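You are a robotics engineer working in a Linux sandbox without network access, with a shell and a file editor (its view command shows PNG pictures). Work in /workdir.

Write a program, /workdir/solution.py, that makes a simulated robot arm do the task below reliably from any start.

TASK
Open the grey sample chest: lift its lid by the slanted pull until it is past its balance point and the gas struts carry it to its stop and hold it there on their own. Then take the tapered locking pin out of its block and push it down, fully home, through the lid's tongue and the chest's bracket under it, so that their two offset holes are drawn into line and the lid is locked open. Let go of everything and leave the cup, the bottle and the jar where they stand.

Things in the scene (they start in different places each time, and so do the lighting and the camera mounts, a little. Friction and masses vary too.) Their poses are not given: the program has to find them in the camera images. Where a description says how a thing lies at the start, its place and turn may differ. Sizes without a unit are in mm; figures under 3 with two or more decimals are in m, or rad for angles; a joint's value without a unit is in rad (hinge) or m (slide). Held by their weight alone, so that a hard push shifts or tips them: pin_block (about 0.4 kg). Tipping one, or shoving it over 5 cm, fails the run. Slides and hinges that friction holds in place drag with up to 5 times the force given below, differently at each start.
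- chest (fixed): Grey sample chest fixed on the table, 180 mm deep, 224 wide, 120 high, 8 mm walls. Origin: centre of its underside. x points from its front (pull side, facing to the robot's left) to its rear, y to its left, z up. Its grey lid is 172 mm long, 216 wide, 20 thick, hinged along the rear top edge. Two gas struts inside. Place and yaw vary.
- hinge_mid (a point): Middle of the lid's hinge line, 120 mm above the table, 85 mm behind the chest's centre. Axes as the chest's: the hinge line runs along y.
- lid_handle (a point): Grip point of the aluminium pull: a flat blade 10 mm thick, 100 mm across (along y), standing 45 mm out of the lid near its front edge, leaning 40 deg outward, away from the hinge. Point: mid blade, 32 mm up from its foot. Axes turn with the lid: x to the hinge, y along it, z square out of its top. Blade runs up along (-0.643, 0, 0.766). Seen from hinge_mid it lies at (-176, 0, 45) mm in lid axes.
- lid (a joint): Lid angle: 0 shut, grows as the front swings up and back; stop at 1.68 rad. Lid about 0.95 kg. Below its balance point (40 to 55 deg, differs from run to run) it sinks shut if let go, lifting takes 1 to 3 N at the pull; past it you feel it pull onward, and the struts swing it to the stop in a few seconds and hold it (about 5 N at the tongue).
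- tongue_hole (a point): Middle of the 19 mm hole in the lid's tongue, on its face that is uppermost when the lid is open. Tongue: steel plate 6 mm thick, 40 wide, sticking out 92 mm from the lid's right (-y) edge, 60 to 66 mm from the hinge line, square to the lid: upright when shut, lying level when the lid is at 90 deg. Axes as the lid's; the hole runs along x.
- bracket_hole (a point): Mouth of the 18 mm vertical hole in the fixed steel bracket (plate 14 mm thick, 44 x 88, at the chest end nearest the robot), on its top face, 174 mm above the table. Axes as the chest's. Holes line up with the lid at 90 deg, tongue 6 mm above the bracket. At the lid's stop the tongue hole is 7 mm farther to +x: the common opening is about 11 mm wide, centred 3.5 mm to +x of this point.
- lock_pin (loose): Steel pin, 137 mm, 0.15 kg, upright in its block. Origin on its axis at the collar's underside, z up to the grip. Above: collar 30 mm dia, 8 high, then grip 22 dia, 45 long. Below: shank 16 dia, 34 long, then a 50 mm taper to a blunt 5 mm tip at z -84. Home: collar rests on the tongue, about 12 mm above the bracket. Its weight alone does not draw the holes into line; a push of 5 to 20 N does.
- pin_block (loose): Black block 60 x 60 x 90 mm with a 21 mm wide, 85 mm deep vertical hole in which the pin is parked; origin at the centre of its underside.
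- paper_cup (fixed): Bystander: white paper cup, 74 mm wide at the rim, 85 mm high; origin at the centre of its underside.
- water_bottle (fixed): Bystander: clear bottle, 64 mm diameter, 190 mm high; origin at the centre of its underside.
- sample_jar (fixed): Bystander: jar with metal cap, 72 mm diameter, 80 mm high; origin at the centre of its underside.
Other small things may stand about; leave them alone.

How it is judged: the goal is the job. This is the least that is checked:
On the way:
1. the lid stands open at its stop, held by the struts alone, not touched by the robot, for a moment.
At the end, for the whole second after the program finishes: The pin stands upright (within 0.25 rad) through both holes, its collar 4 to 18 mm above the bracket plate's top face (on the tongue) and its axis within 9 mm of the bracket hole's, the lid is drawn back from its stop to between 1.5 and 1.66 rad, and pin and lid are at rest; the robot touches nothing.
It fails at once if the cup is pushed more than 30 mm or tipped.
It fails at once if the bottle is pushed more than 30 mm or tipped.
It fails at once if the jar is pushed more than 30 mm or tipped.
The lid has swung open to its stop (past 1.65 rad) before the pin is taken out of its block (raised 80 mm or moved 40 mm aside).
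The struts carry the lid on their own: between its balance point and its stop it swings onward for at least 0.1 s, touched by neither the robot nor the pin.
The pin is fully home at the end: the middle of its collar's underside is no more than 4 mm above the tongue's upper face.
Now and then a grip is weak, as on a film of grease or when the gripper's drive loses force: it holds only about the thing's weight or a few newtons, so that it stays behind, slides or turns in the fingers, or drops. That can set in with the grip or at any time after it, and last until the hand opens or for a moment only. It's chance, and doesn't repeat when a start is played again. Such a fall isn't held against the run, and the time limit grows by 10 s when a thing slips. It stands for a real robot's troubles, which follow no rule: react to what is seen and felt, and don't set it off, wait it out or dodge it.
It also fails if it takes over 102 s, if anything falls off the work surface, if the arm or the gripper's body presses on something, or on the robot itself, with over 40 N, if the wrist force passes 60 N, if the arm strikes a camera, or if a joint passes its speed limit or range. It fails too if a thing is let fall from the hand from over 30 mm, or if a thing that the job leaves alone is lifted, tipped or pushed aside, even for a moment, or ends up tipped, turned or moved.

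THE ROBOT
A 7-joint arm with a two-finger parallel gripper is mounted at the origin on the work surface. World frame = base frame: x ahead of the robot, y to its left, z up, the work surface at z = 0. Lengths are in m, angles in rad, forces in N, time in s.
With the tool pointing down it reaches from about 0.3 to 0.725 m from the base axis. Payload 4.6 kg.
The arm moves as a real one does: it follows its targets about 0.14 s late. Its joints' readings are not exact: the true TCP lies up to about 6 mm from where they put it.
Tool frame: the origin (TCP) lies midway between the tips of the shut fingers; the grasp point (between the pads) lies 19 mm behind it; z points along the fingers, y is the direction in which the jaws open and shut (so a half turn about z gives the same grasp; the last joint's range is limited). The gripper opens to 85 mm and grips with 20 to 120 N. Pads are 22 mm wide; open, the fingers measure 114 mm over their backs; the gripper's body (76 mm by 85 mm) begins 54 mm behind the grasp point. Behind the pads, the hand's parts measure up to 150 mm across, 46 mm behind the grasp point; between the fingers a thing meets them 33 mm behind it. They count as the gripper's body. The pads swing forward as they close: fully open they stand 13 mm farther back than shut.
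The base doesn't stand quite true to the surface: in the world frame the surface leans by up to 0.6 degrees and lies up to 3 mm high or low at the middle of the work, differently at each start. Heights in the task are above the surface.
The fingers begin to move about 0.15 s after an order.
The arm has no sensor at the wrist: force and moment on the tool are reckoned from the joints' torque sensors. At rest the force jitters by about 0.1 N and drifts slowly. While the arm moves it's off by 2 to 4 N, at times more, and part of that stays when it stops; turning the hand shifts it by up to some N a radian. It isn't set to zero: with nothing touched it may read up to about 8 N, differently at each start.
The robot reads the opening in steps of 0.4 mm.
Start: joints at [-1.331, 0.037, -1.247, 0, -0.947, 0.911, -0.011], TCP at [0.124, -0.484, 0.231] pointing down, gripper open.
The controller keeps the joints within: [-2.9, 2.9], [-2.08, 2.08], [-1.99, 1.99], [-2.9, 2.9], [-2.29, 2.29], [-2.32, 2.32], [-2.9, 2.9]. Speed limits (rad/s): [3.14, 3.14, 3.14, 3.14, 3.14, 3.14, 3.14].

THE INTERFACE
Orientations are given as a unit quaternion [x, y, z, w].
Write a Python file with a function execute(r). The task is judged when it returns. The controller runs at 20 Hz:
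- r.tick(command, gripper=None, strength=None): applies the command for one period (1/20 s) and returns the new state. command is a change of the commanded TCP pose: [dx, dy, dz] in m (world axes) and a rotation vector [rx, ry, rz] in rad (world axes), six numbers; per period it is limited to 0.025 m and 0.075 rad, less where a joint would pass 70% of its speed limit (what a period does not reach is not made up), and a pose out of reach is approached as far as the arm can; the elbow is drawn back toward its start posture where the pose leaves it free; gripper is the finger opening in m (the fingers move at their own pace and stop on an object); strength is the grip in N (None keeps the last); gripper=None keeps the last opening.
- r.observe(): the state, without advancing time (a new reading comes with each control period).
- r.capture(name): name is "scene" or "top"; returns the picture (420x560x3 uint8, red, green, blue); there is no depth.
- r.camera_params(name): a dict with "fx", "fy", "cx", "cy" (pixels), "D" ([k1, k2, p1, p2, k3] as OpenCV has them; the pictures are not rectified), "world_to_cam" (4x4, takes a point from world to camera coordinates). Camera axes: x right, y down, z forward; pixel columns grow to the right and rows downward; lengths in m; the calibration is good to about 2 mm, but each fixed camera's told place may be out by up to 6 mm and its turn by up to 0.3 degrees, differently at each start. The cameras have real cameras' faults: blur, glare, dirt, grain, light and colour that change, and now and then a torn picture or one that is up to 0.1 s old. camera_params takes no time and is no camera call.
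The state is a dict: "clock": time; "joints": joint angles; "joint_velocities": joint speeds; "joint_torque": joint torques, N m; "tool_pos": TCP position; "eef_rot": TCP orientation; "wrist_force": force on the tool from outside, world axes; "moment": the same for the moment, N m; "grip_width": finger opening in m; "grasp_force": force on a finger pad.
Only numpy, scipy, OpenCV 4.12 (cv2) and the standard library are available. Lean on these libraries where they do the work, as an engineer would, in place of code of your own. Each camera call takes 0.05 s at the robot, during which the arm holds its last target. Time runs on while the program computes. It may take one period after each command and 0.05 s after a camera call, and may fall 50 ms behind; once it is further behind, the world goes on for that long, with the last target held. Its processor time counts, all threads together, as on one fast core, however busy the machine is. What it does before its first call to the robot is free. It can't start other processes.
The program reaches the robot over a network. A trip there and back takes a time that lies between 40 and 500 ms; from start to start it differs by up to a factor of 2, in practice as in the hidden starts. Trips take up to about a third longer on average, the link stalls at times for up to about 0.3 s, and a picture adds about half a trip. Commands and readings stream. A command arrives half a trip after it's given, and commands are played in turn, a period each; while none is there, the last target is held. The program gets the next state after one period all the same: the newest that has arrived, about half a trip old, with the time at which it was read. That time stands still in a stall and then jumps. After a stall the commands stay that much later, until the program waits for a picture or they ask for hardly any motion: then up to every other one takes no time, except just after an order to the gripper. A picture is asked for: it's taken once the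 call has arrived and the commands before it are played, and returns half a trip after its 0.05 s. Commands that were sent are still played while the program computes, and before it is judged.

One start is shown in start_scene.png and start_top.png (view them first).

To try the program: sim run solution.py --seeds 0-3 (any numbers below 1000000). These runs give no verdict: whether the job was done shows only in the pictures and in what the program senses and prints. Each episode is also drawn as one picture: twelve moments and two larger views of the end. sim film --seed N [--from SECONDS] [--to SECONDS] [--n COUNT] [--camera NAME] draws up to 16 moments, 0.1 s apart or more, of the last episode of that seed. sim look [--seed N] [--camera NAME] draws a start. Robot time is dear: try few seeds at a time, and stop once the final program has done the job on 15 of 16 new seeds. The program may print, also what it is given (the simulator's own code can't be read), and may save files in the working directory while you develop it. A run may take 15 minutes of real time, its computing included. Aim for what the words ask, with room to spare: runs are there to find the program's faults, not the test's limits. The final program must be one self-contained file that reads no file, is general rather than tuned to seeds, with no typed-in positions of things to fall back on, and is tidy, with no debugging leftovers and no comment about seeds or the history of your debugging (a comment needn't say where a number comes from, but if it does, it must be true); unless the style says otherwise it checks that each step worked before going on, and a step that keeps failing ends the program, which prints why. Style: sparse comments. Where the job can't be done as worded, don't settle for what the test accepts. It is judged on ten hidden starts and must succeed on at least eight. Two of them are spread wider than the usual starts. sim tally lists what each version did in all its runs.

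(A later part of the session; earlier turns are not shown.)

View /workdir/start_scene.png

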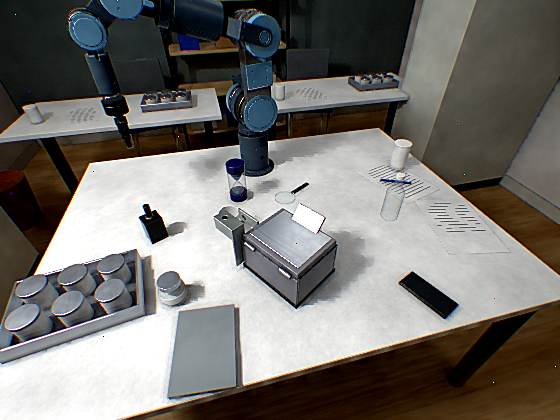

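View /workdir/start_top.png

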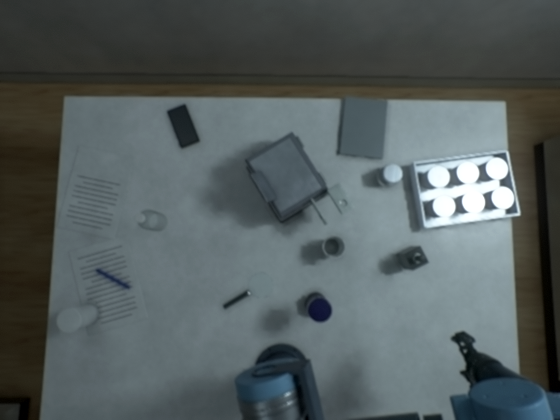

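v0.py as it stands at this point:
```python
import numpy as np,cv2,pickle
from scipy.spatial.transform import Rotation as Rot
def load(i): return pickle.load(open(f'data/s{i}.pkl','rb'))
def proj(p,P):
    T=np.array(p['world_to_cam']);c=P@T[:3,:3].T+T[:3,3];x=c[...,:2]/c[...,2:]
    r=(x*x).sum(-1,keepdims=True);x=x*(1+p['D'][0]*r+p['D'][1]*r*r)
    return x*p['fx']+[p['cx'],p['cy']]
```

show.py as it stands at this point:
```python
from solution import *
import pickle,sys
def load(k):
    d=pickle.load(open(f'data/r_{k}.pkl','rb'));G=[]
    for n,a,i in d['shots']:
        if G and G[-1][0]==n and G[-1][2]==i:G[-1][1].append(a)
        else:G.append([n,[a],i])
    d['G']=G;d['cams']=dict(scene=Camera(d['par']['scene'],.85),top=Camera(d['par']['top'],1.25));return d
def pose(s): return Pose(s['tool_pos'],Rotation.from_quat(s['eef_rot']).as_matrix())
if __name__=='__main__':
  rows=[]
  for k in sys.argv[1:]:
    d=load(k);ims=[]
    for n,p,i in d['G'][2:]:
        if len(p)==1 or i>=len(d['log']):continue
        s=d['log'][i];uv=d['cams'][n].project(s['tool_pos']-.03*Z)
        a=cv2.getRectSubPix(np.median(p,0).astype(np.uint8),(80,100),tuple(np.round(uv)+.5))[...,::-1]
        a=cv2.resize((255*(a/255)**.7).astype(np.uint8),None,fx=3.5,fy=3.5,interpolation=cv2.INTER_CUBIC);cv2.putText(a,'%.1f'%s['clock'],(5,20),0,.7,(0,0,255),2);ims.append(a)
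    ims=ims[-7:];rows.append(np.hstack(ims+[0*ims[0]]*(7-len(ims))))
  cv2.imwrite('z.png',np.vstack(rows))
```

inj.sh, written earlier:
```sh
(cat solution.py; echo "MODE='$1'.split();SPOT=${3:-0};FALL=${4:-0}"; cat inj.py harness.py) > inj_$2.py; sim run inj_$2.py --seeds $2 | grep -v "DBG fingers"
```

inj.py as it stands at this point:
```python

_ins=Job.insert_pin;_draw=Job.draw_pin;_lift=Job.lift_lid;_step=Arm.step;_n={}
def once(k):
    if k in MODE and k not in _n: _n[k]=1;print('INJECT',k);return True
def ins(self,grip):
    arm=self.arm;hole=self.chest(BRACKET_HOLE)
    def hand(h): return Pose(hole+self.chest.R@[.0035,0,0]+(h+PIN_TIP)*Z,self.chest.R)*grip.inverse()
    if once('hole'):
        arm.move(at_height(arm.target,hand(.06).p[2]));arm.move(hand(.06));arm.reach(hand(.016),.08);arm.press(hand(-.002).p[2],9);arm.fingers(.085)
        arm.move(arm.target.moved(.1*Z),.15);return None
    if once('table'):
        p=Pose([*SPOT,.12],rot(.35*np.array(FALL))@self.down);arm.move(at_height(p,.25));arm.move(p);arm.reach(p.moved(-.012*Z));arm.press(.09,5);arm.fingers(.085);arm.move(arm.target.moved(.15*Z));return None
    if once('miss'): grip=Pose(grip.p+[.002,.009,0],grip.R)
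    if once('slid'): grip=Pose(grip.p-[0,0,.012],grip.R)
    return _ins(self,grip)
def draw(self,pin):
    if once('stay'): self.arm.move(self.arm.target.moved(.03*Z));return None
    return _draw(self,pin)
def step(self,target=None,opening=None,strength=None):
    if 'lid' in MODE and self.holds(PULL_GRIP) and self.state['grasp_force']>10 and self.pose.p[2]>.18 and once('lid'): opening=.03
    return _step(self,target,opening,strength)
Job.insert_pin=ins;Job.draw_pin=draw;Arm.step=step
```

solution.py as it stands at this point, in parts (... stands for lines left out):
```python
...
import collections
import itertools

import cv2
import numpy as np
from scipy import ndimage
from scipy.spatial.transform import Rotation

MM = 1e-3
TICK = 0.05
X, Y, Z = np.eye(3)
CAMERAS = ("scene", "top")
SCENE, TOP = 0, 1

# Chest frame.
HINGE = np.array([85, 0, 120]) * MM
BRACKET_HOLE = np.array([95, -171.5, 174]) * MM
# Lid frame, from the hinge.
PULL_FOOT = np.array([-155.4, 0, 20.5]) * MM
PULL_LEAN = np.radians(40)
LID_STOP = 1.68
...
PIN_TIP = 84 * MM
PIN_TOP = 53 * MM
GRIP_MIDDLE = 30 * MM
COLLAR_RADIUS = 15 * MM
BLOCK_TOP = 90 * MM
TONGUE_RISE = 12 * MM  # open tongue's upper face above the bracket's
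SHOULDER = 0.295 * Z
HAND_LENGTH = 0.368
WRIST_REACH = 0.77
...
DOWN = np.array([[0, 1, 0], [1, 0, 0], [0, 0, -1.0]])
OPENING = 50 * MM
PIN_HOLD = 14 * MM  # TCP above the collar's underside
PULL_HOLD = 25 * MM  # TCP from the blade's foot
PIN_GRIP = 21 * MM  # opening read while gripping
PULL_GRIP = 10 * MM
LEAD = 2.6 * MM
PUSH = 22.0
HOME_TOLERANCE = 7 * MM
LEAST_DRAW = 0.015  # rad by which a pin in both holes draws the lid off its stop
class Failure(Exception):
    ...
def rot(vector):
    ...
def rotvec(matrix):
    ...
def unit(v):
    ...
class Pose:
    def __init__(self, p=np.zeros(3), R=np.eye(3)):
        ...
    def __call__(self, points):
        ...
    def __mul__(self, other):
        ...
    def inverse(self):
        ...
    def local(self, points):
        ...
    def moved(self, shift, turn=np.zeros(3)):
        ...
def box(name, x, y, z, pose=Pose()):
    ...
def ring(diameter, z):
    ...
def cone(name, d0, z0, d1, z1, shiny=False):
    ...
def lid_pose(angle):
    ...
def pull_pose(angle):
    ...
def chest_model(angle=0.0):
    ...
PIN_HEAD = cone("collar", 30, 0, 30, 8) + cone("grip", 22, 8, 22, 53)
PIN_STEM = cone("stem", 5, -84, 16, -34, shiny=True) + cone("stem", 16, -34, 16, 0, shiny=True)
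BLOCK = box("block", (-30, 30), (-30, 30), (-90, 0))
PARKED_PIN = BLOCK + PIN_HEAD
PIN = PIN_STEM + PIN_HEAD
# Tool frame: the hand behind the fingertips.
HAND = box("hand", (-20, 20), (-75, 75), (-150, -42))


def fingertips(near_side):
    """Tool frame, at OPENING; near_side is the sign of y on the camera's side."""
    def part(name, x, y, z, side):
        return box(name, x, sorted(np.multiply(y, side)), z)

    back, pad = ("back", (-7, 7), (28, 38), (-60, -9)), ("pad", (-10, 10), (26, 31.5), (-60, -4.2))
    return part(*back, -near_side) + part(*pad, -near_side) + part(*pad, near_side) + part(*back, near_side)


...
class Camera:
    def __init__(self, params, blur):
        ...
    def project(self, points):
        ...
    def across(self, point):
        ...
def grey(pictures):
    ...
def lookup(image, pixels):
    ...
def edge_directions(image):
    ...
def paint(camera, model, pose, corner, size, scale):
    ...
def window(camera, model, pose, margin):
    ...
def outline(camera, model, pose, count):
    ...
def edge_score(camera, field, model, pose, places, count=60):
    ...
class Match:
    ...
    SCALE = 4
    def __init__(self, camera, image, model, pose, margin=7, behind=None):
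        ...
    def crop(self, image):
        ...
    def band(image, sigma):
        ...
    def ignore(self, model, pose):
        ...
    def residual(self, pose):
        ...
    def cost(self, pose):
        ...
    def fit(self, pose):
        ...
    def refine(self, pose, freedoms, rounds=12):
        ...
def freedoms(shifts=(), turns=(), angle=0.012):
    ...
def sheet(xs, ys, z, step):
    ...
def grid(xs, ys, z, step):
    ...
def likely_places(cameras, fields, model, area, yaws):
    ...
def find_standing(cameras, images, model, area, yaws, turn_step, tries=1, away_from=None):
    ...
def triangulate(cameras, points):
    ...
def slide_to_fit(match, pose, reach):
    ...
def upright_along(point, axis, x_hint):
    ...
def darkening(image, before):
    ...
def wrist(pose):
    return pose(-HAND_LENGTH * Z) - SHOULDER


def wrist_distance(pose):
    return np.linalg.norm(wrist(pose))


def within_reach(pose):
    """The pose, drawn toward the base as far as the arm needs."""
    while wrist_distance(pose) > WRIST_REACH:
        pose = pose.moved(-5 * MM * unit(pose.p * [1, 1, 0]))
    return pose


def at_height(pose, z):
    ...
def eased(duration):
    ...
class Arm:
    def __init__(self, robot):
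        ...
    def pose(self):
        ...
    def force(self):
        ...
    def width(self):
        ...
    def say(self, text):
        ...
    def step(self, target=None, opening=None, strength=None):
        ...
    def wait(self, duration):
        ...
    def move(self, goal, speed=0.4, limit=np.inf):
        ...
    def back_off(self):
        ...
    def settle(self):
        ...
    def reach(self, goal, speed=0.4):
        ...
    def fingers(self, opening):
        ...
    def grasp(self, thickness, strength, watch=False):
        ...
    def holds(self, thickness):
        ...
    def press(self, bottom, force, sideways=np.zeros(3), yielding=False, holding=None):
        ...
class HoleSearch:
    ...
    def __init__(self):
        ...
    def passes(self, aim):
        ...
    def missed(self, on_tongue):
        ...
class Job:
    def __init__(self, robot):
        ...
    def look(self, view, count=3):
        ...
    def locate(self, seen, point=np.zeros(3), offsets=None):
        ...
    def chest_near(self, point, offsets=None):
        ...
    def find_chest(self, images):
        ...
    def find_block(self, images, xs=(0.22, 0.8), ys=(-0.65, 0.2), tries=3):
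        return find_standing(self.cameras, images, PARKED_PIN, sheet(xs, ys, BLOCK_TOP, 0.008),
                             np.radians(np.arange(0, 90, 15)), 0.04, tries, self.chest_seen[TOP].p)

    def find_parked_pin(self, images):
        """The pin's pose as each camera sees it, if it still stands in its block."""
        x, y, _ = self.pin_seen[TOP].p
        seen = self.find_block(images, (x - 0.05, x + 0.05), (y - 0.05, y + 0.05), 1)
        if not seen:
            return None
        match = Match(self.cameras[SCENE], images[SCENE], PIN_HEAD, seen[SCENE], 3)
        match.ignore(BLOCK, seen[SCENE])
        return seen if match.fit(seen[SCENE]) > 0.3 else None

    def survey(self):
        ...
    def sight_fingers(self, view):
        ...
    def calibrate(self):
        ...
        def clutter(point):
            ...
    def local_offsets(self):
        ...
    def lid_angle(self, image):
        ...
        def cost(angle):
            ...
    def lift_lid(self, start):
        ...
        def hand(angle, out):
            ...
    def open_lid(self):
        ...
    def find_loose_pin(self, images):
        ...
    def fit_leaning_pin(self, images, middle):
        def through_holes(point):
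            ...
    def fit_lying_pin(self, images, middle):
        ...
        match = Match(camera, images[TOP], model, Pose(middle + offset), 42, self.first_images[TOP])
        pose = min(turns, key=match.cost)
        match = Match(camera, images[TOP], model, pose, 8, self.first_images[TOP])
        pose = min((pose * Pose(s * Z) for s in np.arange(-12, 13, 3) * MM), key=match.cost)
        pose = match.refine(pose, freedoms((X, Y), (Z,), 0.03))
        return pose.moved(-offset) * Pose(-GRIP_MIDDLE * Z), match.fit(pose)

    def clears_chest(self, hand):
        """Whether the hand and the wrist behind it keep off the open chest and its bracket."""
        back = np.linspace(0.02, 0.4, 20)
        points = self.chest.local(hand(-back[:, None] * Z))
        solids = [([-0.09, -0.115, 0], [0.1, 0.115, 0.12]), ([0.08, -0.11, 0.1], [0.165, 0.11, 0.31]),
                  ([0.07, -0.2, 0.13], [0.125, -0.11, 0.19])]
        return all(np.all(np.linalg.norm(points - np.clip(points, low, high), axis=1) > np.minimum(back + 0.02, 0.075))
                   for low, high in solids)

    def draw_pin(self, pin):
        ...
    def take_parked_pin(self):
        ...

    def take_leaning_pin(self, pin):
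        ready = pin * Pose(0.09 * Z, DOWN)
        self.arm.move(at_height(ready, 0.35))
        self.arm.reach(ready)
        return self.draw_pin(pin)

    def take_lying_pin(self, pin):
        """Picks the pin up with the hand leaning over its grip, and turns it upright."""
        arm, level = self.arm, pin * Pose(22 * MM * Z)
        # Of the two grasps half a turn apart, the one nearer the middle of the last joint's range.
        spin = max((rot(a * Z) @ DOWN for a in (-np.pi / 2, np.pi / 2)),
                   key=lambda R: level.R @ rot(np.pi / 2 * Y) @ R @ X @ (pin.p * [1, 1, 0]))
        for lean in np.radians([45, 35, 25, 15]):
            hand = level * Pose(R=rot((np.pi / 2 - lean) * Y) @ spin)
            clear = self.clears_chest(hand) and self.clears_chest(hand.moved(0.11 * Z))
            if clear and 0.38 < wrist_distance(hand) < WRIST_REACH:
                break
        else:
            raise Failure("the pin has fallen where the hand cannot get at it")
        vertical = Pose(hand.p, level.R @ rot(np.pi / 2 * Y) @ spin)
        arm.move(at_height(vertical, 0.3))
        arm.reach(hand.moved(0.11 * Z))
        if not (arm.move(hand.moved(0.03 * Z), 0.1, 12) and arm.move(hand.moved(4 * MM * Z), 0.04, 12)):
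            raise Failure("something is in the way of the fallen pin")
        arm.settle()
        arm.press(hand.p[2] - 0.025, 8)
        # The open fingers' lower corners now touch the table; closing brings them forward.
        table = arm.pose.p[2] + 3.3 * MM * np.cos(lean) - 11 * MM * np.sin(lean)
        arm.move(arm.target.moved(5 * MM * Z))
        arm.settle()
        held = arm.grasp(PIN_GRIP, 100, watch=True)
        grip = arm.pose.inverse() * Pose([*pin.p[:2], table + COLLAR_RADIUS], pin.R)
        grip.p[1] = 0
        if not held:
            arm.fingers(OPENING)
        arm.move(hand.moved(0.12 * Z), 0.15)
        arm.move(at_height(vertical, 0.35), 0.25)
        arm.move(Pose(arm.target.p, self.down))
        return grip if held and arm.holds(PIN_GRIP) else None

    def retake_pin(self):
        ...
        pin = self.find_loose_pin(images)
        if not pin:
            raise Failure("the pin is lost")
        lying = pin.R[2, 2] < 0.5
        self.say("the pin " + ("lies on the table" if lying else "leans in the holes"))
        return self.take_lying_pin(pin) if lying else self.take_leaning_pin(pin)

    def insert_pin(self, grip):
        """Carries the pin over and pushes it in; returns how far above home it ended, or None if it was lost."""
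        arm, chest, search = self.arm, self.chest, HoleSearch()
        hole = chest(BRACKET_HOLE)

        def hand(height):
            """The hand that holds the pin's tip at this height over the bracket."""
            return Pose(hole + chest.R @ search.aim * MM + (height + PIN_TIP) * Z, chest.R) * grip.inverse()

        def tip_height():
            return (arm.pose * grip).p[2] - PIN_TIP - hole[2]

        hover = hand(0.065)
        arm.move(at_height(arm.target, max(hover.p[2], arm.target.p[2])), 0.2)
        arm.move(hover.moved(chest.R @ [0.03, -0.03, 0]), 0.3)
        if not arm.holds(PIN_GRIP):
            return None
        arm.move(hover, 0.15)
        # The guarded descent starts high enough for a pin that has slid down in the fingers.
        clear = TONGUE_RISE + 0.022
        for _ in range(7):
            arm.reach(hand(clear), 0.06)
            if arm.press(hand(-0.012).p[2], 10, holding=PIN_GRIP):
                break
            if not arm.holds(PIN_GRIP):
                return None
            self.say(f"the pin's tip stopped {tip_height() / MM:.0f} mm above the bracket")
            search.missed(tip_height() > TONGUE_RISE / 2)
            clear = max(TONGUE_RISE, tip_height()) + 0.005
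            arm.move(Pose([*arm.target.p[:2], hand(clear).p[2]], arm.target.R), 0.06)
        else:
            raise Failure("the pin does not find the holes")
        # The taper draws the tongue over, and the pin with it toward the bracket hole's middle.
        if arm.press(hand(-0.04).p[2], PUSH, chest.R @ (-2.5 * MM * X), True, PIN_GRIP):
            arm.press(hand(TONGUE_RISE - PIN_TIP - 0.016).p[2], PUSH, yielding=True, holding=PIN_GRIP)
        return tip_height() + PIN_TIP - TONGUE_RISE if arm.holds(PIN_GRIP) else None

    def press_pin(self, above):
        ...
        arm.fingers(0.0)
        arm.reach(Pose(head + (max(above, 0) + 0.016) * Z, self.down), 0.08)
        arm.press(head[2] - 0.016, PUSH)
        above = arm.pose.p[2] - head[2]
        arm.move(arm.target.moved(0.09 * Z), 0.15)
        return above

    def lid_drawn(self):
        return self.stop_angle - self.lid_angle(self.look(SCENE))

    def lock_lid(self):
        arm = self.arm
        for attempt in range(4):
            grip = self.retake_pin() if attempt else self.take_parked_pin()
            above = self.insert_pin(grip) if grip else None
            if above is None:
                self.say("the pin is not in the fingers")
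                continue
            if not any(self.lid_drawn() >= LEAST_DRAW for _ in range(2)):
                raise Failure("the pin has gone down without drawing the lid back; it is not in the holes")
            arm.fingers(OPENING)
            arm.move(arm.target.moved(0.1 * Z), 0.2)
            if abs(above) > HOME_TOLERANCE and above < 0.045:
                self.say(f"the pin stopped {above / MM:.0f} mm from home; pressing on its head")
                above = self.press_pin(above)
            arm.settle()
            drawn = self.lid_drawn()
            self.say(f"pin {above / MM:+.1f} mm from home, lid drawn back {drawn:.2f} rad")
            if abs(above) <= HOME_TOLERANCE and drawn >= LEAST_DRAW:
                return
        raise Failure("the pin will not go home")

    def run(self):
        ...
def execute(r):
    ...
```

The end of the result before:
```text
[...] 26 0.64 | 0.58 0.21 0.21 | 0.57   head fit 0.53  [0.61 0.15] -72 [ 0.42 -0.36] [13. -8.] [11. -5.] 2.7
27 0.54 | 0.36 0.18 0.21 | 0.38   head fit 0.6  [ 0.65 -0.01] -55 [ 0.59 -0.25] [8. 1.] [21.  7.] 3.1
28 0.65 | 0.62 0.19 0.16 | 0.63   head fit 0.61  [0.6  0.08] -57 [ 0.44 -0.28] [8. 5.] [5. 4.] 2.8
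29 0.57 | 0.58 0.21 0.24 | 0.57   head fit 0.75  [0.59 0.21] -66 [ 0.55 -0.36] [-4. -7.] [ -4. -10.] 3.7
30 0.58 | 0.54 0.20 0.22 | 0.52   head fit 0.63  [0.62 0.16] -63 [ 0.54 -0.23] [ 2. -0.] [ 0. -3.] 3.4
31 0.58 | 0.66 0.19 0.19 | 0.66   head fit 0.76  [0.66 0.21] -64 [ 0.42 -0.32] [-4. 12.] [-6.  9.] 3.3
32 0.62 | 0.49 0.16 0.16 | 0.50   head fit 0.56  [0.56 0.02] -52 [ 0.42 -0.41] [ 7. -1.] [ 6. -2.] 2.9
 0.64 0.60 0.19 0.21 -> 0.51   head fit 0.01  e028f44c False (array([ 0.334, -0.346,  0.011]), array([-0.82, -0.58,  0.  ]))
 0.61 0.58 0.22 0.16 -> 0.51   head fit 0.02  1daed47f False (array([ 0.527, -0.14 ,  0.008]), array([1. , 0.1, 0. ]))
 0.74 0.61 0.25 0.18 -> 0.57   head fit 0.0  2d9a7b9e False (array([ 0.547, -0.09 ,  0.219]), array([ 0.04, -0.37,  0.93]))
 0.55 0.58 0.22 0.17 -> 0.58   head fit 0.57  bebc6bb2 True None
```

```bash
cd /workdir; cat > t14.py <<'E'
from solution import *
from v0 import load
ims=[]
for i in (27,19,8,24):
    d=load(i);j=Job.__new__(Job);j.cameras=[Camera(d['par']['scene'],.85),Camera(d['par']['top'],1.25)];im=[grey(d[n][:3]) for n in CAMERAS]
    j.chest_seen=j.find_chest(im);b=j.find_block(im);r=[]
    for n,c,p in zip(CAMERAS,j.cameras,b):
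        uv=np.round(c.project(p.p-.02*Z));a=cv2.getRectSubPix(np.mean(d[n],0).astype(np.uint8),(71,71),tuple(uv))[...,::-1]
        a=cv2.resize((255*(a/a.max())**.6).astype(np.uint8),None,fx=6,fy=6,interpolation=cv2.INTER_CUBIC)
        for q in outline(c,PARKED_PIN,p,150)[0]:cv2.circle(a,tuple(np.round((c.project(p.p+q)-uv+35.5)*6).astype(int)),1,(0,0,255))
        r.append(a)
    ims.append(np.vstack(r))
cv2.imwrite('z.png',np.hstack(ims))
E
python3 t14.py
```

View /workdir/z.png

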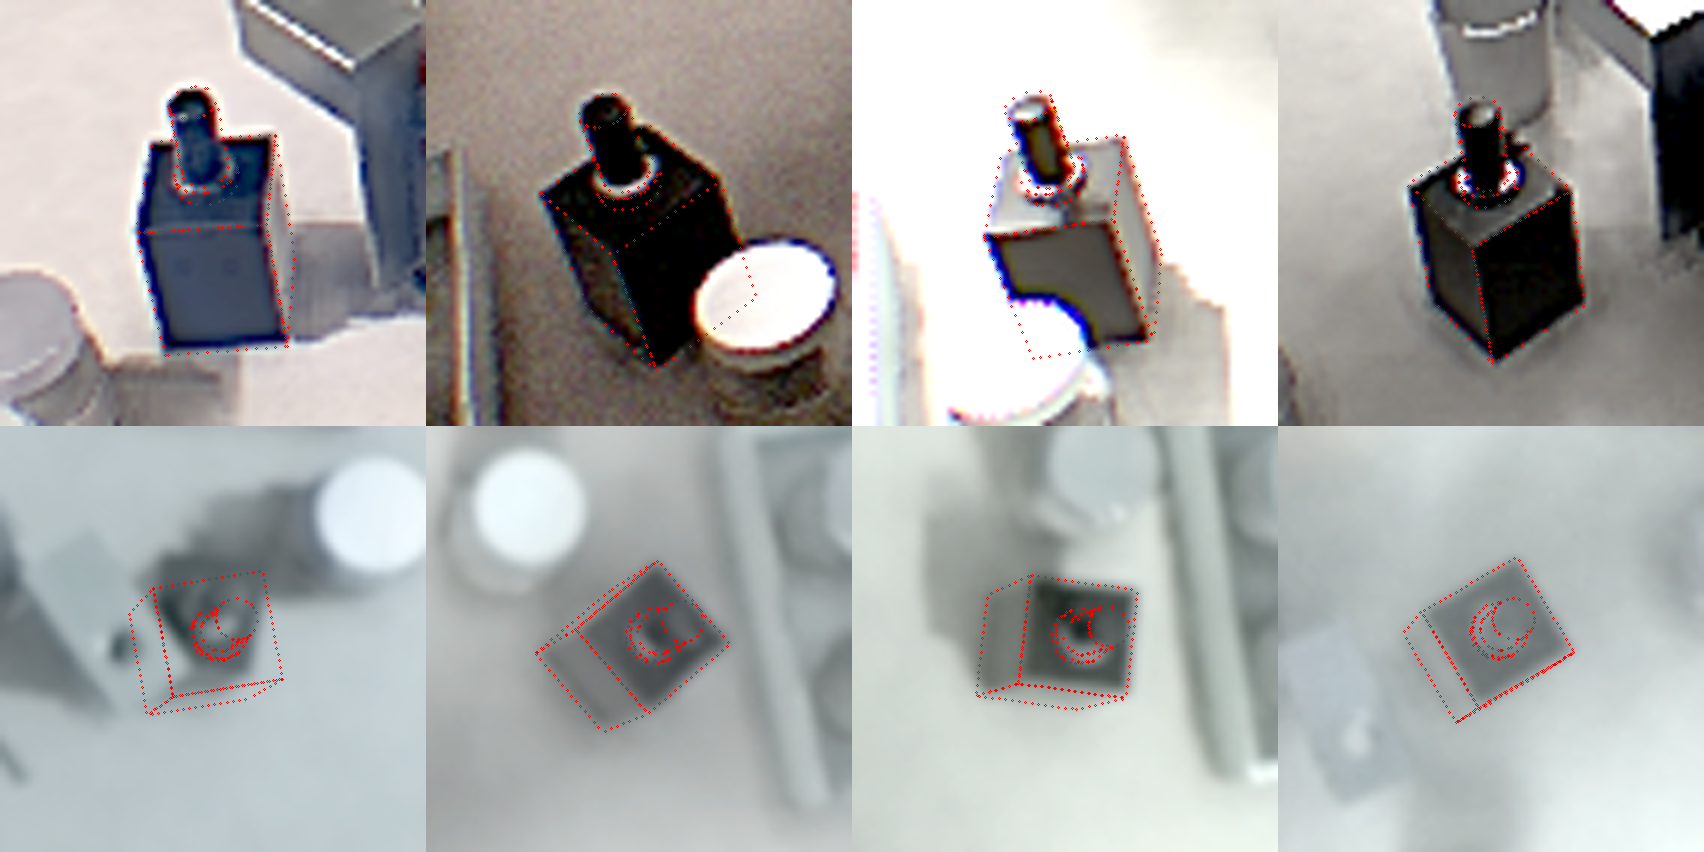

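```bash
cd /workdir; python3 - <<'E'
s=open('solution.py').read()
def rep(a,b):
    global s
    assert a in s,a
    s=s.replace(a,b)
rep("match.fit(seen[SCENE]) > 0.3","match.fit(seen[SCENE]) > 0.13")
rep('''        return find_standing(self.cameras, images, PARKED_PIN, sheet(xs, ys, BLOCK_TOP, 0.008),
                             np.radians(np.arange(0, 90, 15)), 0.04, tries, self.chest_seen[TOP].p)
''','''        seen = find_standing(self.cameras, images, PARKED_PIN, sheet(xs, ys, BLOCK_TOP, 0.008),
                             np.radians(np.arange(0, 90, 15)), 0.04, tries, self.chest_seen[TOP].p)
        if not seen:
            return None
        # The bracket can hide part of the block from above: fit that view again, without the chest.
        match = Match(self.cameras[TOP], images[TOP], PARKED_PIN, seen[TOP], 12)
        match.ignore(chest_model(), self.chest_seen[TOP])
        guess = seen[SCENE].moved(self.chest_seen[TOP](BRACKET_HOLE) - self.chest_seen[SCENE](BRACKET_HOLE))
        starts = [seen[TOP]] + [guess.moved(shift) for shift in grid((-0.009, 0.01), (-0.009, 0.01), 0, 0.003)]
        return [seen[SCENE], match.refine(min(starts, key=match.cost), freedoms((X, Y), (Z,), 0.04))]
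''')
a=s.index("    def clears_chest");b=s.index("    def take_lying_pin")
s=s[:a]+'''    def clearance(self, hand):
        """Least gap between the open chest and the hand, at this pose and straight above it."""
        points = np.vstack([self.chest.local(hand(HAND_POINTS) + z * Z) for z in (0, 0.04, 0.08, 0.12)])
        return min(np.linalg.norm(points - np.clip(points, *solid), axis=1).min() for solid in OPEN_CHEST)

    def choose(self, options, hand_of, purpose):
        """The first option whose hand pose the arm can take with room to spare, or else the roomiest."""
        options = [option for option in options if comfortable(hand_of(option))]
        gaps = [min(self.clearance(hand_of(option)), 15 * MM) for option in options]
        if not options or max(gaps) < 4 * MM:
            raise Failure(f"there is no room for the hand to {purpose}")
        return options[np.argmax(gaps)]

    def draw_pin(self, pin, hold):
        """Grips a standing pin and draws it out; returns its pose in the tool frame, or None."""
        arm, hand, axis = self.arm, pin * hold, pin.R[:, 2]
        arm.move(hand.moved(0.05 * axis), 0.15)
        held = arm.move(hand, 0.06, 12) and arm.settle() and arm.grasp(PIN_GRIP, 80, watch=True)
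        if not held:
            arm.fingers(OPENING)
        arm.move(arm.target.moved(0.11 * axis), 0.12)
        arm.wait(0.3)
        return hold.inverse() if held and arm.holds(PIN_GRIP) else None

    def plan_parked_grasp(self):
        place = self.locate(self.pin_seen)
        options = [(Pose(place, self.chest.R @ rot(spin * Z)), hold_from_above(lean))
                   for lean in (0, 0.2, -0.2, 0.35, -0.35, 0.5, -0.5) for spin in np.radians([0, -45, -90, 45, -135])]
        return self.choose(options, lambda option: option[0] * option[1], "take the pin")

    def take_parked_pin(self):
        pin, hold = self.plan_parked_grasp()
        ready = (pin * hold).moved(0.08 * Z)
        self.arm.move(at_height(ready, 0.33))
        self.arm.reach(ready)
        return self.draw_pin(Pose(self.locate(self.pin_seen, offsets=self.local_offsets()), pin.R), hold)

    def take_leaning_pin(self, pin):
        ready = pin * Pose(0.09 * Z, DOWN)
        self.arm.move(at_height(ready, 0.35))
        self.arm.reach(ready)
        return self.draw_pin(pin, hold_from_above(0))

'''+s[b:]
a=s.index("        for lean in np.radians([45, 35, 25, 15])");b=s.index("        vertical = Pose(hand.p")
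s=s[:a]+'''
        def leaning(angle):
            return level * Pose(R=rot((np.pi / 2 - angle) * Y) @ spin)

        lean = self.choose(np.radians([45, 35, 25, 15]), leaning, "pick up the fallen pin")
        hand = leaning(lean)
'''+s[b:]
rep('''    def insert_pin(self, grip):''','''    def plan_insertion(self, grip):
        """Orientation for the pin, upright, that keeps the hand off the lid."""
        home = self.chest(BRACKET_HOLE + TONGUE_RISE * Z)
        spins = np.radians(sorted(range(-150, 151, 15), key=abs))
        options = [Pose(home, self.chest.R @ rot(spin * Z)) for spin in spins]
        return self.choose(options, lambda pin: pin * grip.inverse(), "push the pin in").R

    def insert_pin(self, grip):''')
rep('''        hole = chest(BRACKET_HOLE)

        def hand(height):''','''        hole, upright = chest(BRACKET_HOLE), self.plan_insertion(grip)

        def hand(height):''')
rep("(height + PIN_TIP) * Z, chest.R) * grip","(height + PIN_TIP) * Z, upright) * grip")
rep('''        arm.move(hover.moved(chest.R @ [0.03, -0.03, 0]), 0.3)
''','''        beside_lid = chest.local(arm.target.p)[1] + 0.2
        if beside_lid > 0.04:
            arm.move(within_reach(arm.target.moved(-beside_lid * chest.R[:, 1])), 0.3)
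        arm.move(hover.moved(chest.R @ [0.03, -0.03, 0]), 0.3)
''')
rep('''def within_reach(pose):''','''def comfortable(pose):
    """Whether the arm is neither stretched nor folded there, and its last joint is well within range."""
    last_joint_cosine = pose.R[:, 1] @ unit(np.cross(wrist(pose), Z))
    return 0.36 < wrist_distance(pose) < WRIST_REACH + 0.015 and last_joint_cosine > -0.8


def hold_from_above(lean):
    """The hand's pose in the pin's frame, leaning about the jaws' axis."""
    pads = 12 * MM
    return Pose((PIN_HOLD + pads + abs(lean) * 10 * MM) * Z, rot(lean * X) @ DOWN) * Pose(pads * Z)


def within_reach(pose):''')
rep('''

def fingertips(near_side):''','''# Tool frame: points around the fingers, their linkage, the gripper's body and the wrist.
HAND_POINTS = MM * np.array([
    (x * half_x, y * half_y, -z)
    for half_x, half_y, start, end in ((11, 40, 20, 45), (20, 68, 45, 115), (38, 43, 73, 160), (46, 46, 160, 340))
    for z in np.linspace(start, end, (end - start) // 15 + 2)
    for x, y in itertools.product(np.linspace(-1, 1, 5), repeat=2)])
# Chest frame, low and high corners: body, open lid, pull, post, bracket with tongue.
OPEN_CHEST = MM * np.array([[(-92, -114, 0), (92, 114, 120)], [(85, -108, 120), (126, 108, 295)],
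                            [(120, -50, 270), (166, 50, 305)], [(73, -117, 22), (117, -112, 174)],
                            [(73, -200, 133), (123, -108, 187)]])


def fingertips(near_side):''')
open('solution.py','w').write(s)
E
cat > t15.py <<'E'
from solution import *
from v0 import load
import time
cv2.setNumThreads(1)
def desc(j):
    t=time.process_time();pin,hold=j.plan_parked_grasp();t=time.process_time()-t;R=j.plan_insertion(hold.inverse());h=Pose(j.chest(BRACKET_HOLE+.012*Z),R)*hold
    return 'spin %d lean %.2f gap %d | ins spin %d gap %d turn %.1f t%.2f'%(np.degrees(rotvec(j.chest.R.T@pin.R)[2]).round(),hold.R[1,2],j.clearance(pin*hold)*1e3,np.degrees(rotvec(j.chest.R.T@R)[2]).round(),j.clearance(h)*1e3,np.linalg.norm(rotvec(h.R@(pin*hold).R.T)),t)
for i in range(33):
    d=load(i);j=Job.__new__(Job);j.cameras=[Camera(d['par']['scene'],.85),Camera(d['par']['top'],1.25)];im=[grey(d[n][:3]) for n in CAMERAS];j.offsets=[np.zeros(3)]*2
    j.chest_seen=c=j.find_chest(im);j.pin_seen=b=j.find_block(im);j.chest=j.chest_near(BRACKET_HOLE)
    print(i,((b[0].p-b[1].p-c[0](BRACKET_HOLE)+c[1](BRACKET_HOLE))[:2]*1e3).round(),(j.chest.local(j.locate(b))*1e3).round(),desc(j))
    if i==27:k=j
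for q in([.155,-.17],[.15,-.22],[.1,-.245],[.2,-.1],[.17,-.13],[.23,0],[.03,-.25]):
    k.pin_seen=[Pose(k.chest(np.array([*q,.09])))]*2
    try:print(q,desc(k))
    except Failure as e:print(q,e)
for sp in(-1,1):
  for lean in(45,25,15):
    g=Pose(.022*Z,rot(np.radians(90-lean)*Y)@rot(sp*np.pi/2*Z)@DOWN).inverse();R=k.plan_insertion(g);print(sp,lean,np.degrees(rotvec(k.chest.R.T@R)[2]).round(),k.clearance(Pose(k.chest(BRACKET_HOLE+.012*Z),R)*g.inverse()))
E
OMP_NUM_THREADS=1 python3 t15.py
```

```text
0 [ 4. -5.] [417. -62.  90.] spin 0 lean 0.00 gap 182 | ins spin 0 gap 25 turn 0.0 t0.02
1 [-1. -1.] [ 257. -479.   90.] spin 0 lean 0.00 gap 257 | ins spin 0 gap 25 turn 0.0 t0.02
2 [5. 0.] [ 296. -284.   87.] spin 0 lean 0.00 gap 123 | ins spin 0 gap 25 turn 0.0 t0.03
3 [2. 2.] [ 444. -320.   88.] spin 0 lean 0.00 gap 272 | ins spin 0 gap 25 turn 0.0 t0.02
4 [-2. -6.] [ 315. -166.   91.] spin 0 lean 0.00 gap 124 | ins spin 0 gap 25 turn 0.0 t0.03
5 [ 4. -5.] [ 439. -361.   86.] spin 0 lean 0.00 gap 285 | ins spin 0 gap 25 turn 0.0 t0.03
6 [-0. -3.] [ 437. -200.   89.] spin 0 lean 0.00 gap 240 | ins spin 0 gap 25 turn 0.0 t0.03
7 [ 2. -3.] [ 330. -280.   88.] spin 0 lean 0.00 gap 151 | ins spin 0 gap 25 turn 0.0 t0.03
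8 [-2.  1.] [ 474. -398.   90.] spin 0 lean 0.00 gap 334 | ins spin 0 gap 25 turn 0.0 t0.03
9 [ 1. -1.] [ 232. -147.   90.] spin 0 lean 0.00 gap 40 | ins spin 0 gap 25 turn 0.0 t0.03
10 [ 1. -3.] [ 263. -250.   88.] spin 0 lean 0.00 gap 78 | ins spin 0 gap 25 turn 0.0 t0.03
11 [-2.  0.] [ 587. -215.   90.] spin 0 lean 0.00 gap 381 | ins spin 0 gap 25 turn 0.0 t0.02
12 [ 0. -9.] [ 417. -338.   91.] spin 0 lean 0.00 gap 254 | ins spin 0 gap 25 turn 0.0 t0.02
13 [-1. -1.] [ 336. -166.   90.] spin 0 lean 0.00 gap 140 | ins spin 0 gap 25 turn 0.0 t0.02
14 [ 3. -2.] [ 335. -398.   87.] spin 0 lean 0.00 gap 228 | ins spin 0 gap 25 turn 0.0 t0.03
15 [-1. -1.] [ 256. -308.   90.] spin 0 lean 0.00 gap 109 | ins spin 0 gap 25 turn 0.0 t0.03
16 [-4. -2.] [ 338. -150.   93.] spin 0 lean 0.00 gap 130 | ins spin 0 gap 25 turn 0.0 t0.02
17 [ 1. -1.] [ 493. -278.   89.] spin 0 lean 0.00 gap 307 | ins spin 0 gap 25 turn 0.0 t0.03
18 [-3. -9.] [ 498. -403.   91.] spin 0 lean 0.00 gap 357 | ins spin 0 gap 25 turn 0.0 t0.02
19 [-1. -0.] [ 350. -138.   90.] spin 0 lean 0.00 gap 134 | ins spin 0 gap 25 turn 0.0 t0.03
20 [-8. -4.] [ 320. -417.   95.] spin 0 lean 0.00 gap 236 | ins spin 0 gap 25 turn 0.0 t0.03
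21 [-0. -6.] [ 365. -272.   89.] spin 0 lean 0.00 gap 181 | ins spin 0 gap 25 turn 0.0 t0.03
22 [ 0. -5.] [ 357. -137.   90.] spin 0 lean 0.00 gap 139 | ins spin 0 gap 25 turn 0.0 t0.03
23 [-1. -2.] [ 285. -414.   90.] spin 0 lean 0.00 gap 211 | ins spin 0 gap 25 turn 0.0 t0.03
24 [-1. -2.] [ 197. -146.   89.] spin -90 lean 0.00 gap 25 | ins spin 0 gap 25 turn 1.6 t0.03
25 [ 0. -5.] [ 233. -322.   90.] spin 0 lean 0.00 gap 107 | ins spin 0 gap 25 turn 0.0 t0.03
26 [-2.  3.] [ 432. -336.   91.] spin 0 lean 0.00 gap 267 | ins spin 0 gap 25 turn 0.0 t0.03
27 [ 1. -1.] [ 160. -178.   88.] spin -90 lean -0.34 gap 22 | ins spin -135 gap 15 turn 0.8 t0.02
28 [-3. -1.] [ 209. -334.   91.] spin 0 lean 0.00 gap 105 | ins spin 0 gap 25 turn 0.0 t0.02
29 [ 1. -4.] [ 501. -277.   90.] spin 0 lean 0.00 gap 315 | ins spin 0 gap 25 turn 0.0 t0.03
30 [-2. -3.] [ 308. -246.   91.] spin 0 lean 0.00 gap 119 | ins spin 0 gap 25 turn 0.0 t0.02
31 [-2. -3.] [ 370. -442.   91.] spin 0 lean 0.00 gap 285 | ins spin 0 gap 25 turn 0.0 t0.02
32 [-1. -1.] [ 252. -385.   90.] spin 0 lean 0.00 gap 169 | ins spin 0 gap 25 turn 0.0 t0.02
[0.155, -0.17] spin -90 lean -0.34 gap 17 | ins spin -135 gap 15 turn 0.8 t0.02
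[0.15, -0.22] spin 45 lean 0.34 gap 19 | ins spin 0 gap 32 turn 0.8 t0.02
[0.1, -0.245] spin 0 lean 0.20 gap 19 | ins spin 0 gap 32 turn 0.0 t0.02
[0.2, -0.1] spin 45 lean 0.20 gap 19 | ins spin 0 gap 32 turn 0.8 t0.02
[0.17, -0.13] spin -90 lean -0.20 gap 12 | ins spin -150 gap 20 turn 1.0 t0.02
[0.23, 0] there is no room for the hand to take the pin
[0.03, -0.25] spin -45 lean 0.00 gap 28 | ins spin 0 gap 25 turn 0.8 t0.02
-1 45 -30.0 0.02271804024828605
-1 25 -45.0 0.01948297957741077
-1 15 -45.0 0.015551196812870594
1 45 -30.0 0.02271804024828605
1 25 -45.0 0.01948297957741077
1 15 -45.0 0.015551196812870594
```

```bash
cd /workdir; sed -i 's/^def draw(self,pin):/def draw(self,pin,hold):/; s/return _draw(self,pin)/return _draw(self,pin,hold)/' inj.py
(for s in 214 211 105; do sim run solution.py --seeds $s; done; sh inj.sh stay 102; sh inj.sh table 4 "(.45,-.38)" "(-1,0,0)") 2>&1
```

```text
seed 214: ran (66.26 s, 3.01 s of it while the program computed)
  peaks (forces smoothed over 0.04 s; joint_speed as a share of its limit): {'wrist_N': 33.37, 'joint_speed': 0.64}
  printed:
     28.3 s  lid at rest at 1.69 rad
     64.7 s  pin -2.2 mm from home, lid drawn back 0.05 rad
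     64.7 s  the lid is locked open
seed 214 drawn, picture: /workdir/pics/film_62_214.png
1 run
seed 211: ran (90.65 s, 3.42 s of it while the program computed)
  peaks (forces smoothed over 0.04 s; joint_speed as a share of its limit): {'wrist_N': 29.87, 'joint_speed': 0.5}
  printed:
     27.9 s  lid at rest at 1.66 rad
     37.2 s  the grip has weakened; squeezing harder
     38.9 s  the pin is not in the fingers
     47.9 s  the pin stands in its block
     89.1 s  pin +1.1 mm from home, lid drawn back 0.04 rad
     89.1 s  the lid is locked open
seed 211 drawn, picture: /workdir/pics/film_63_211.png
1 run
seed 105: ran (56.93 s, 2.67 s of it while the program computed)
  peaks (forces smoothed over 0.04 s; joint_speed as a share of its limit): {'wrist_N': 33.59, 'joint_speed': 0.49}
  printed:
     24.0 s  lid at rest at 1.68 rad
     33.9 s  the grip has weakened; squeezing harder
     55.4 s  pin +6.8 mm from home, lid drawn back 0.05 rad
     55.4 s  the lid is locked open
seed 105 drawn, picture: /workdir/pics/film_64_105.png
1 run
seed 102: ran (75.57 s, 2.52 s of it while the program computed)
  peaks (forces smoothed over 0.04 s; joint_speed as a share of its limit): {'wrist_N': 29.36, 'joint_speed': 0.51}
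  printed:
    KEY ed3082bc
     26.3 s  lid at rest at 1.70 rad
    INJECT stay
     30.4 s  the pin is not in the fingers
     35.9 s  the pin stands in its block
     74.0 s  pin -6.3 mm from home, lid drawn back 0.05 rad
     74.0 s  the lid is locked open
    GRIP 18.5s:4N/12.2 18.7s:21N/9.6 23.6s:0N/15.5 43.7s:18N/21.4 43.8s:78N/20.3 44.2s:55N/20.7 71.5s:1N/29.2
seed 102 drawn, picture: /workdir/pics/film_65_102.png
1 run
seed 4: stopped at 49.94 s: the arm or the gripper's body pressed on something with over 40 N (arm forearm on lid_c0) (49.94 s, 2.26 s of it while the program computed)
  peaks (forces smoothed over 0.04 s; joint_speed as a share of its limit): {'wrist_N': 12.54, 'joint_speed': 0.53}
  printed:
    KEY ce66db27
     23.9 s  lid at rest at 1.68 rad
    INJECT table
     38.1 s  the pin is not in the fingers
     43.9 s  the pin lies on the table
    GRIP 16.4s:22N/9.6 21.2s:0N/11.1 30.2s:19N/21.4 30.4s:78N/20.3 37.1s:0N/22.9
seed 4 drawn, picture: /workdir/pics/film_66_4.png
1 run
```

```bash
cd /workdir; python3 -c "
from show import *
np.set_printoptions(precision=2,suppress=True,linewidth=160)
L=load('ce66db27')['log']
for l in L[-125::12]+L[-1:]: print('%.2f'%l['clock'],l['tool_pos'],wrist(pose(l)),wrist_distance(pose(l)).round(2),l['joints'])
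"
```

View /workdir/pics/film_66_4.png

```text
41.76 [ 0.14 -0.48  0.3 ] [ 0.14 -0.48  0.38] 0.62 [-1.29  0.06 -1.07 -0.   -0.94  1.06 -0.05]
44.25 [ 0.12 -0.48  0.3 ] [ 0.12 -0.48  0.37] 0.62 [-1.33  0.07 -1.08  0.   -0.94  1.06 -0.01]
44.85 [ 0.18 -0.47  0.3 ] [ 0.18 -0.47  0.37] 0.63 [-1.22  0.08 -1.07 -0.   -0.94  1.06  0.19]
45.43 [ 0.38 -0.42  0.3 ] [ 0.38 -0.42  0.37] 0.68 [-0.84  0.27 -0.88  0.   -0.82  1.16  0.88]
46.07 [ 0.54 -0.37  0.3 ] [ 0.54 -0.37  0.37] 0.75 [-0.62  0.6  -0.53  0.   -0.61  1.4   1.33]
46.65 [ 0.54 -0.37  0.23] [ 0.58 -0.27  0.28] 0.7 [-0.4   0.49 -0.84 -0.32 -0.67  1.12  1.49]
47.27 [ 0.54 -0.37  0.13] [ 0.64 -0.13  0.09] 0.66 [-0.13  0.61 -1.11 -0.75 -0.68  0.96  1.86]
47.85 [ 0.54 -0.37  0.12] [ 0.64 -0.13  0.09] 0.66 [-0.12  0.62 -1.11 -0.75 -0.69  0.96  1.87]
48.45 [ 0.54 -0.37  0.1 ] [ 0.64 -0.13  0.06] 0.65 [-0.12  0.65 -1.12 -0.75 -0.68  0.93  1.9 ]
49.07 [ 0.54 -0.37  0.05] [ 0.64 -0.13  0.01] 0.65 [-0.13  0.71 -1.15 -0.75 -0.66  0.88  1.96]
49.65 [ 0.54 -0.37  0.04] [ 0.64 -0.13  0.  ] 0.65 [-0.13  0.73 -1.15 -0.75 -0.66  0.87  1.97]
49.86 [ 0.54 -0.37  0.03] [ 0.64 -0.13 -0.01] 0.65 [-0.13  0.74 -1.15 -0.75 -0.66  0.86  1.98]
```

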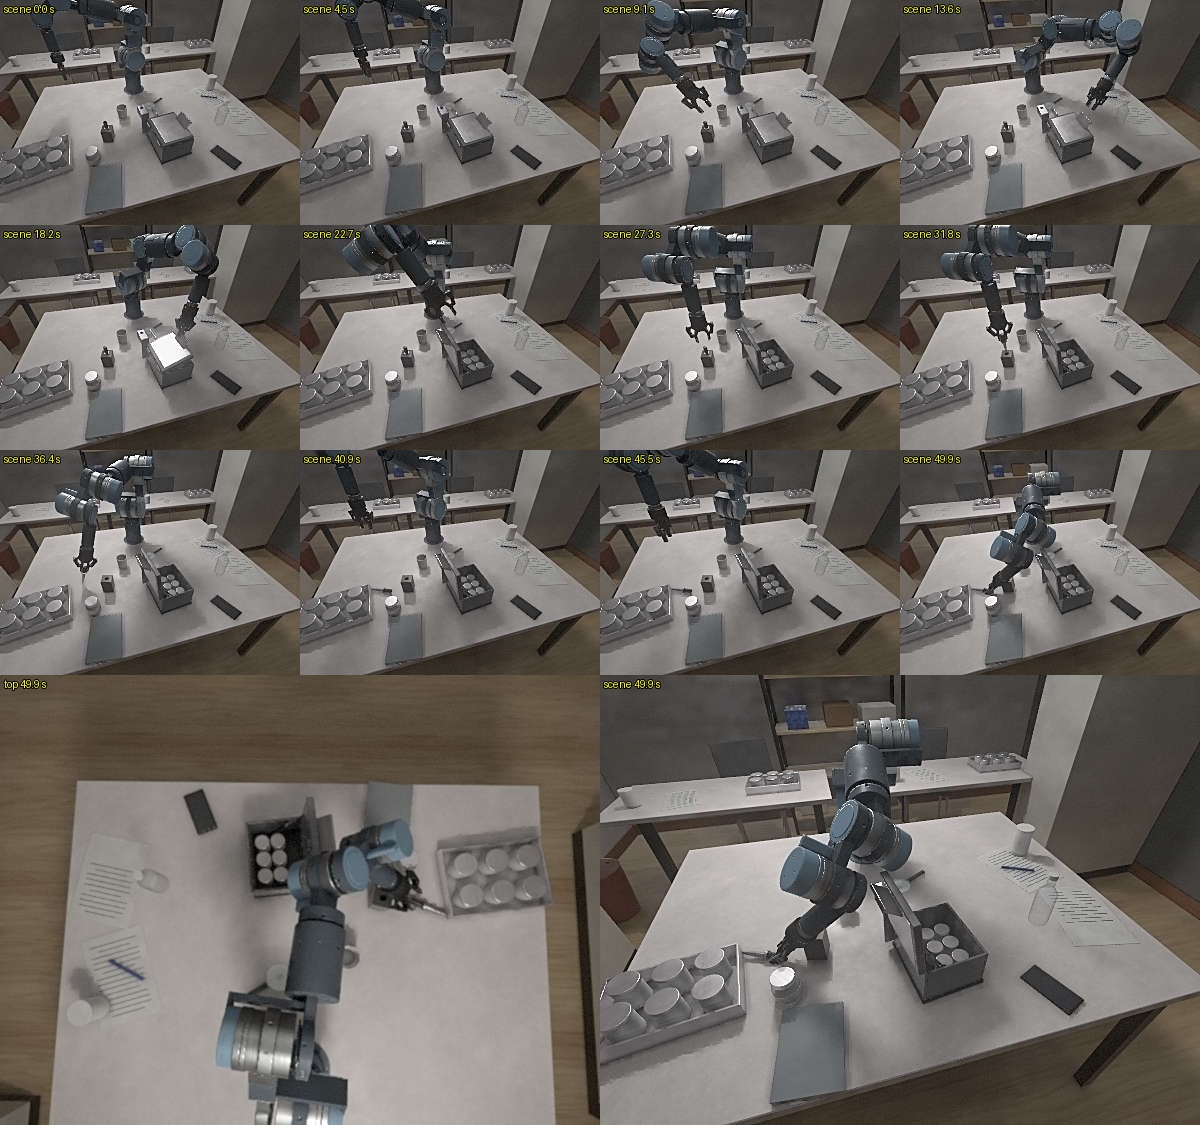

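```bash
cd /workdir; python3 - <<'E'
s=open('solution.py').read()
def rep(a,b):
    global s
    assert a in s,a
    s=s.replace(a,b)
a=s.index("    def clearance");b=s.index("    def draw_pin")
s=s[:a]+'''    def gap(self, points, solids=OPEN_CHEST):
        points = self.chest.local(np.atleast_2d(points))
        return min(np.linalg.norm(points - np.clip(points, *solid), axis=1).min() for solid in solids)

    def choose(self, options, hand_of, purpose, solids=OPEN_CHEST):
        """The first option whose hand pose has room to spare, there and straight above, or else the roomiest."""
        options = [option for option in options if comfortable(hand_of(option))]
        gaps = [min(15 * MM, *(self.gap(hand_of(option)(HAND_POINTS) + z * Z, solids) for z in (0, 0.04, 0.08, 0.12)))
                for option in options]
        if not options or max(gaps) < 4 * MM:
            raise Failure(f"there is no room for the hand to {purpose}")
        return options[np.argmax(gaps)]

'''+s[b:]
rep('''        lean = self.choose(np.radians([45, 35, 25, 15]), leaning, "pick up the fallen pin")
''','''        # This low, the bulky wrist joints are level with the open lid.
        leans = [a for a in np.radians([45, 35, 25, 15]) if self.gap(wrist(leaning(a)) + SHOULDER) > 0.19]
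        block = self.chest.local(self.locate(self.pin_seen)) + np.array([(-35, -35, -90), (35, 35, 0)]) * MM
        lean = self.choose(leans, leaning, "pick up the fallen pin", [*OPEN_CHEST, block])
''')
rep('''            if abs(above) > HOME_TOLERANCE and above < 0.045:
''','''            if above < -HOME_TOLERANCE or 4 * MM < above < 0.045:
''')
open('solution.py','w').write(s)
E
sh inj.sh table 4 "(.45,-.38)" "(-1,0,0)"
```

```text
seed 4: stopped at 102.01 s: out of time (102.01 s, 2.7 s of it while the program computed)
  peaks (forces smoothed over 0.04 s; joint_speed as a share of its limit): {'wrist_N': 34.56, 'joint_speed': 0.53}
  printed:
    KEY ce66db27
     24.2 s  lid at rest at 1.68 rad
    INJECT table
     38.5 s  the pin is not in the fingers
     44.2 s  the pin lies on the table
     88.8 s  the pin stopped 8 mm from home; pressing on its head
    GRIP 16.5s:4N/15.5 16.7s:22N/9.6 21.5s:0N/13.3 30.6s:78N/20.3 37.5s:0N/32.5 54.6s:11N/50.2 54.8s:0N/50.2 56.0s:95N/18.8 87.8s:0N/27.3 99.8s:5N/0.0 100.0s:10N/-0.0 100.4s:0N/0.0
seed 4 drawn, picture: /workdir/pics/film_67_4.png
1 run
```

```bash
cd /workdir; python3 - <<'E'
s=open('solution.py').read()
def rep(a,b):
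    global s
    assert a in s,a
    s=s.replace(a,b)
rep('''            if above < -HOME_TOLERANCE or 4 * MM < above < 0.045:
''','''            doubtful = above < -HOME_TOLERANCE or 4 * MM < above < 0.045
            if doubtful and self.time_left() > 16:
''')
rep('''drawn >= LEAST_DRAW:
                return
''','''drawn >= LEAST_DRAW:
                return
            if self.time_left() < 35:
                raise Failure("cannot confirm that the pin is home, and there is no time to try again")
''')
rep('''    def lid_drawn(self):''','''    def time_left(self):
        return TIME_LIMIT - self.arm.state["clock"]

    def lid_drawn(self):''')
rep("TICK = 0.05\n","TICK = 0.05\nTIME_LIMIT = 102.0\n")
open('solution.py','w').write(s)
E
awk 'length>120' solution.py; sim run solution.py --seeds 300-307
```

```text
seed 300: ran (65.69 s, 2.66 s of it while the program computed)
  peaks (forces smoothed over 0.04 s; joint_speed as a share of its limit): {'wrist_N': 28.08, 'joint_speed': 0.53}
  printed:
     26.3 s  lid at rest at 1.69 rad
     64.0 s  pin -1.9 mm from home, lid drawn back 0.04 rad
     64.0 s  the lid is locked open
seed 301: ran (67.29 s, 2.29 s of it while the program computed)
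  peaks (forces smoothed over 0.04 s; joint_speed as a share of its limit): {'wrist_N': 29.29, 'joint_speed': 0.55}
  printed:
     27.3 s  lid at rest at 1.69 rad
     65.8 s  pin +2.7 mm from home, lid drawn back 0.05 rad
     65.8 s  the lid is locked open
seed 302: ran (69.01 s, 4.22 s of it while the program computed)
  peaks (forces smoothed over 0.04 s; joint_speed as a share of its limit): {'wrist_N': 29.0, 'joint_speed': 0.53}
  printed:
     27.3 s  lid at rest at 1.67 rad
     67.4 s  pin +0.4 mm from home, lid drawn back 0.04 rad
     67.4 s  the lid is locked open
seed 303: ran (60.18 s, 2.98 s of it while the program computed)
  peaks (forces smoothed over 0.04 s; joint_speed as a share of its limit): {'wrist_N': 30.69, 'joint_speed': 0.49}
  printed:
     24.9 s  lid at rest at 1.66 rad
     58.7 s  pin +0.5 mm from home, lid drawn back 0.04 rad
     58.7 s  the lid is locked open
seed 304: ran (67.9 s, 2.79 s of it while the program computed)
  peaks (forces smoothed over 0.04 s; joint_speed as a share of its limit): {'wrist_N': 26.86, 'joint_speed': 0.51}
  printed:
     26.6 s  lid at rest at 1.68 rad
     66.3 s  pin +0.8 mm from home, lid drawn back 0.05 rad
     66.3 s  the lid is locked open
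seed 305: ran (60.39 s, 3.47 s of it while the program computed)
  peaks (forces smoothed over 0.04 s; joint_speed as a share of its limit): {'wrist_N': 28.0, 'joint_speed': 0.52}
  printed:
     26.0 s  lid at rest at 1.70 rad
     58.8 s  pin -2.3 mm from home, lid drawn back 0.05 rad
     58.8 s  the lid is locked open
seed 306: ran (59.6 s, 3.2 s of it while the program computed)
  peaks (forces smoothed over 0.04 s; joint_speed as a share of its limit): {'wrist_N': 26.73, 'joint_speed': 0.48}
  printed:
     24.9 s  lid at rest at 1.68 rad
     57.9 s  pin +0.6 mm from home, lid drawn back 0.04 rad
     57.9 s  the lid is locked open
seed 307: ran (67.48 s, 2.25 s of it while the program computed)
  peaks (forces smoothed over 0.04 s; joint_speed as a share of its limit): {'wrist_N': 28.11, 'joint_speed': 0.53}
  printed:
     25.5 s  lid at rest at 1.69 rad
     65.8 s  pin +0.8 mm from home, lid drawn back 0.04 rad
     65.8 s  the lid is locked open
seed 300 drawn, picture: /workdir/pics/film_75_300.png
seed 301 drawn, picture: /workdir/pics/film_75_301.png
seed 302 drawn, picture: /workdir/pics/film_75_302.png
seed 303 drawn, picture: /workdir/pics/film_75_303.png
seed 304 drawn, picture: /workdir/pics/film_75_304.png
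seed 305 drawn, picture: /workdir/pics/film_75_305.png
seed 306 drawn, picture: /workdir/pics/film_75_306.png
seed 307 drawn, picture: /workdir/pics/film_75_307.png
8 run
```

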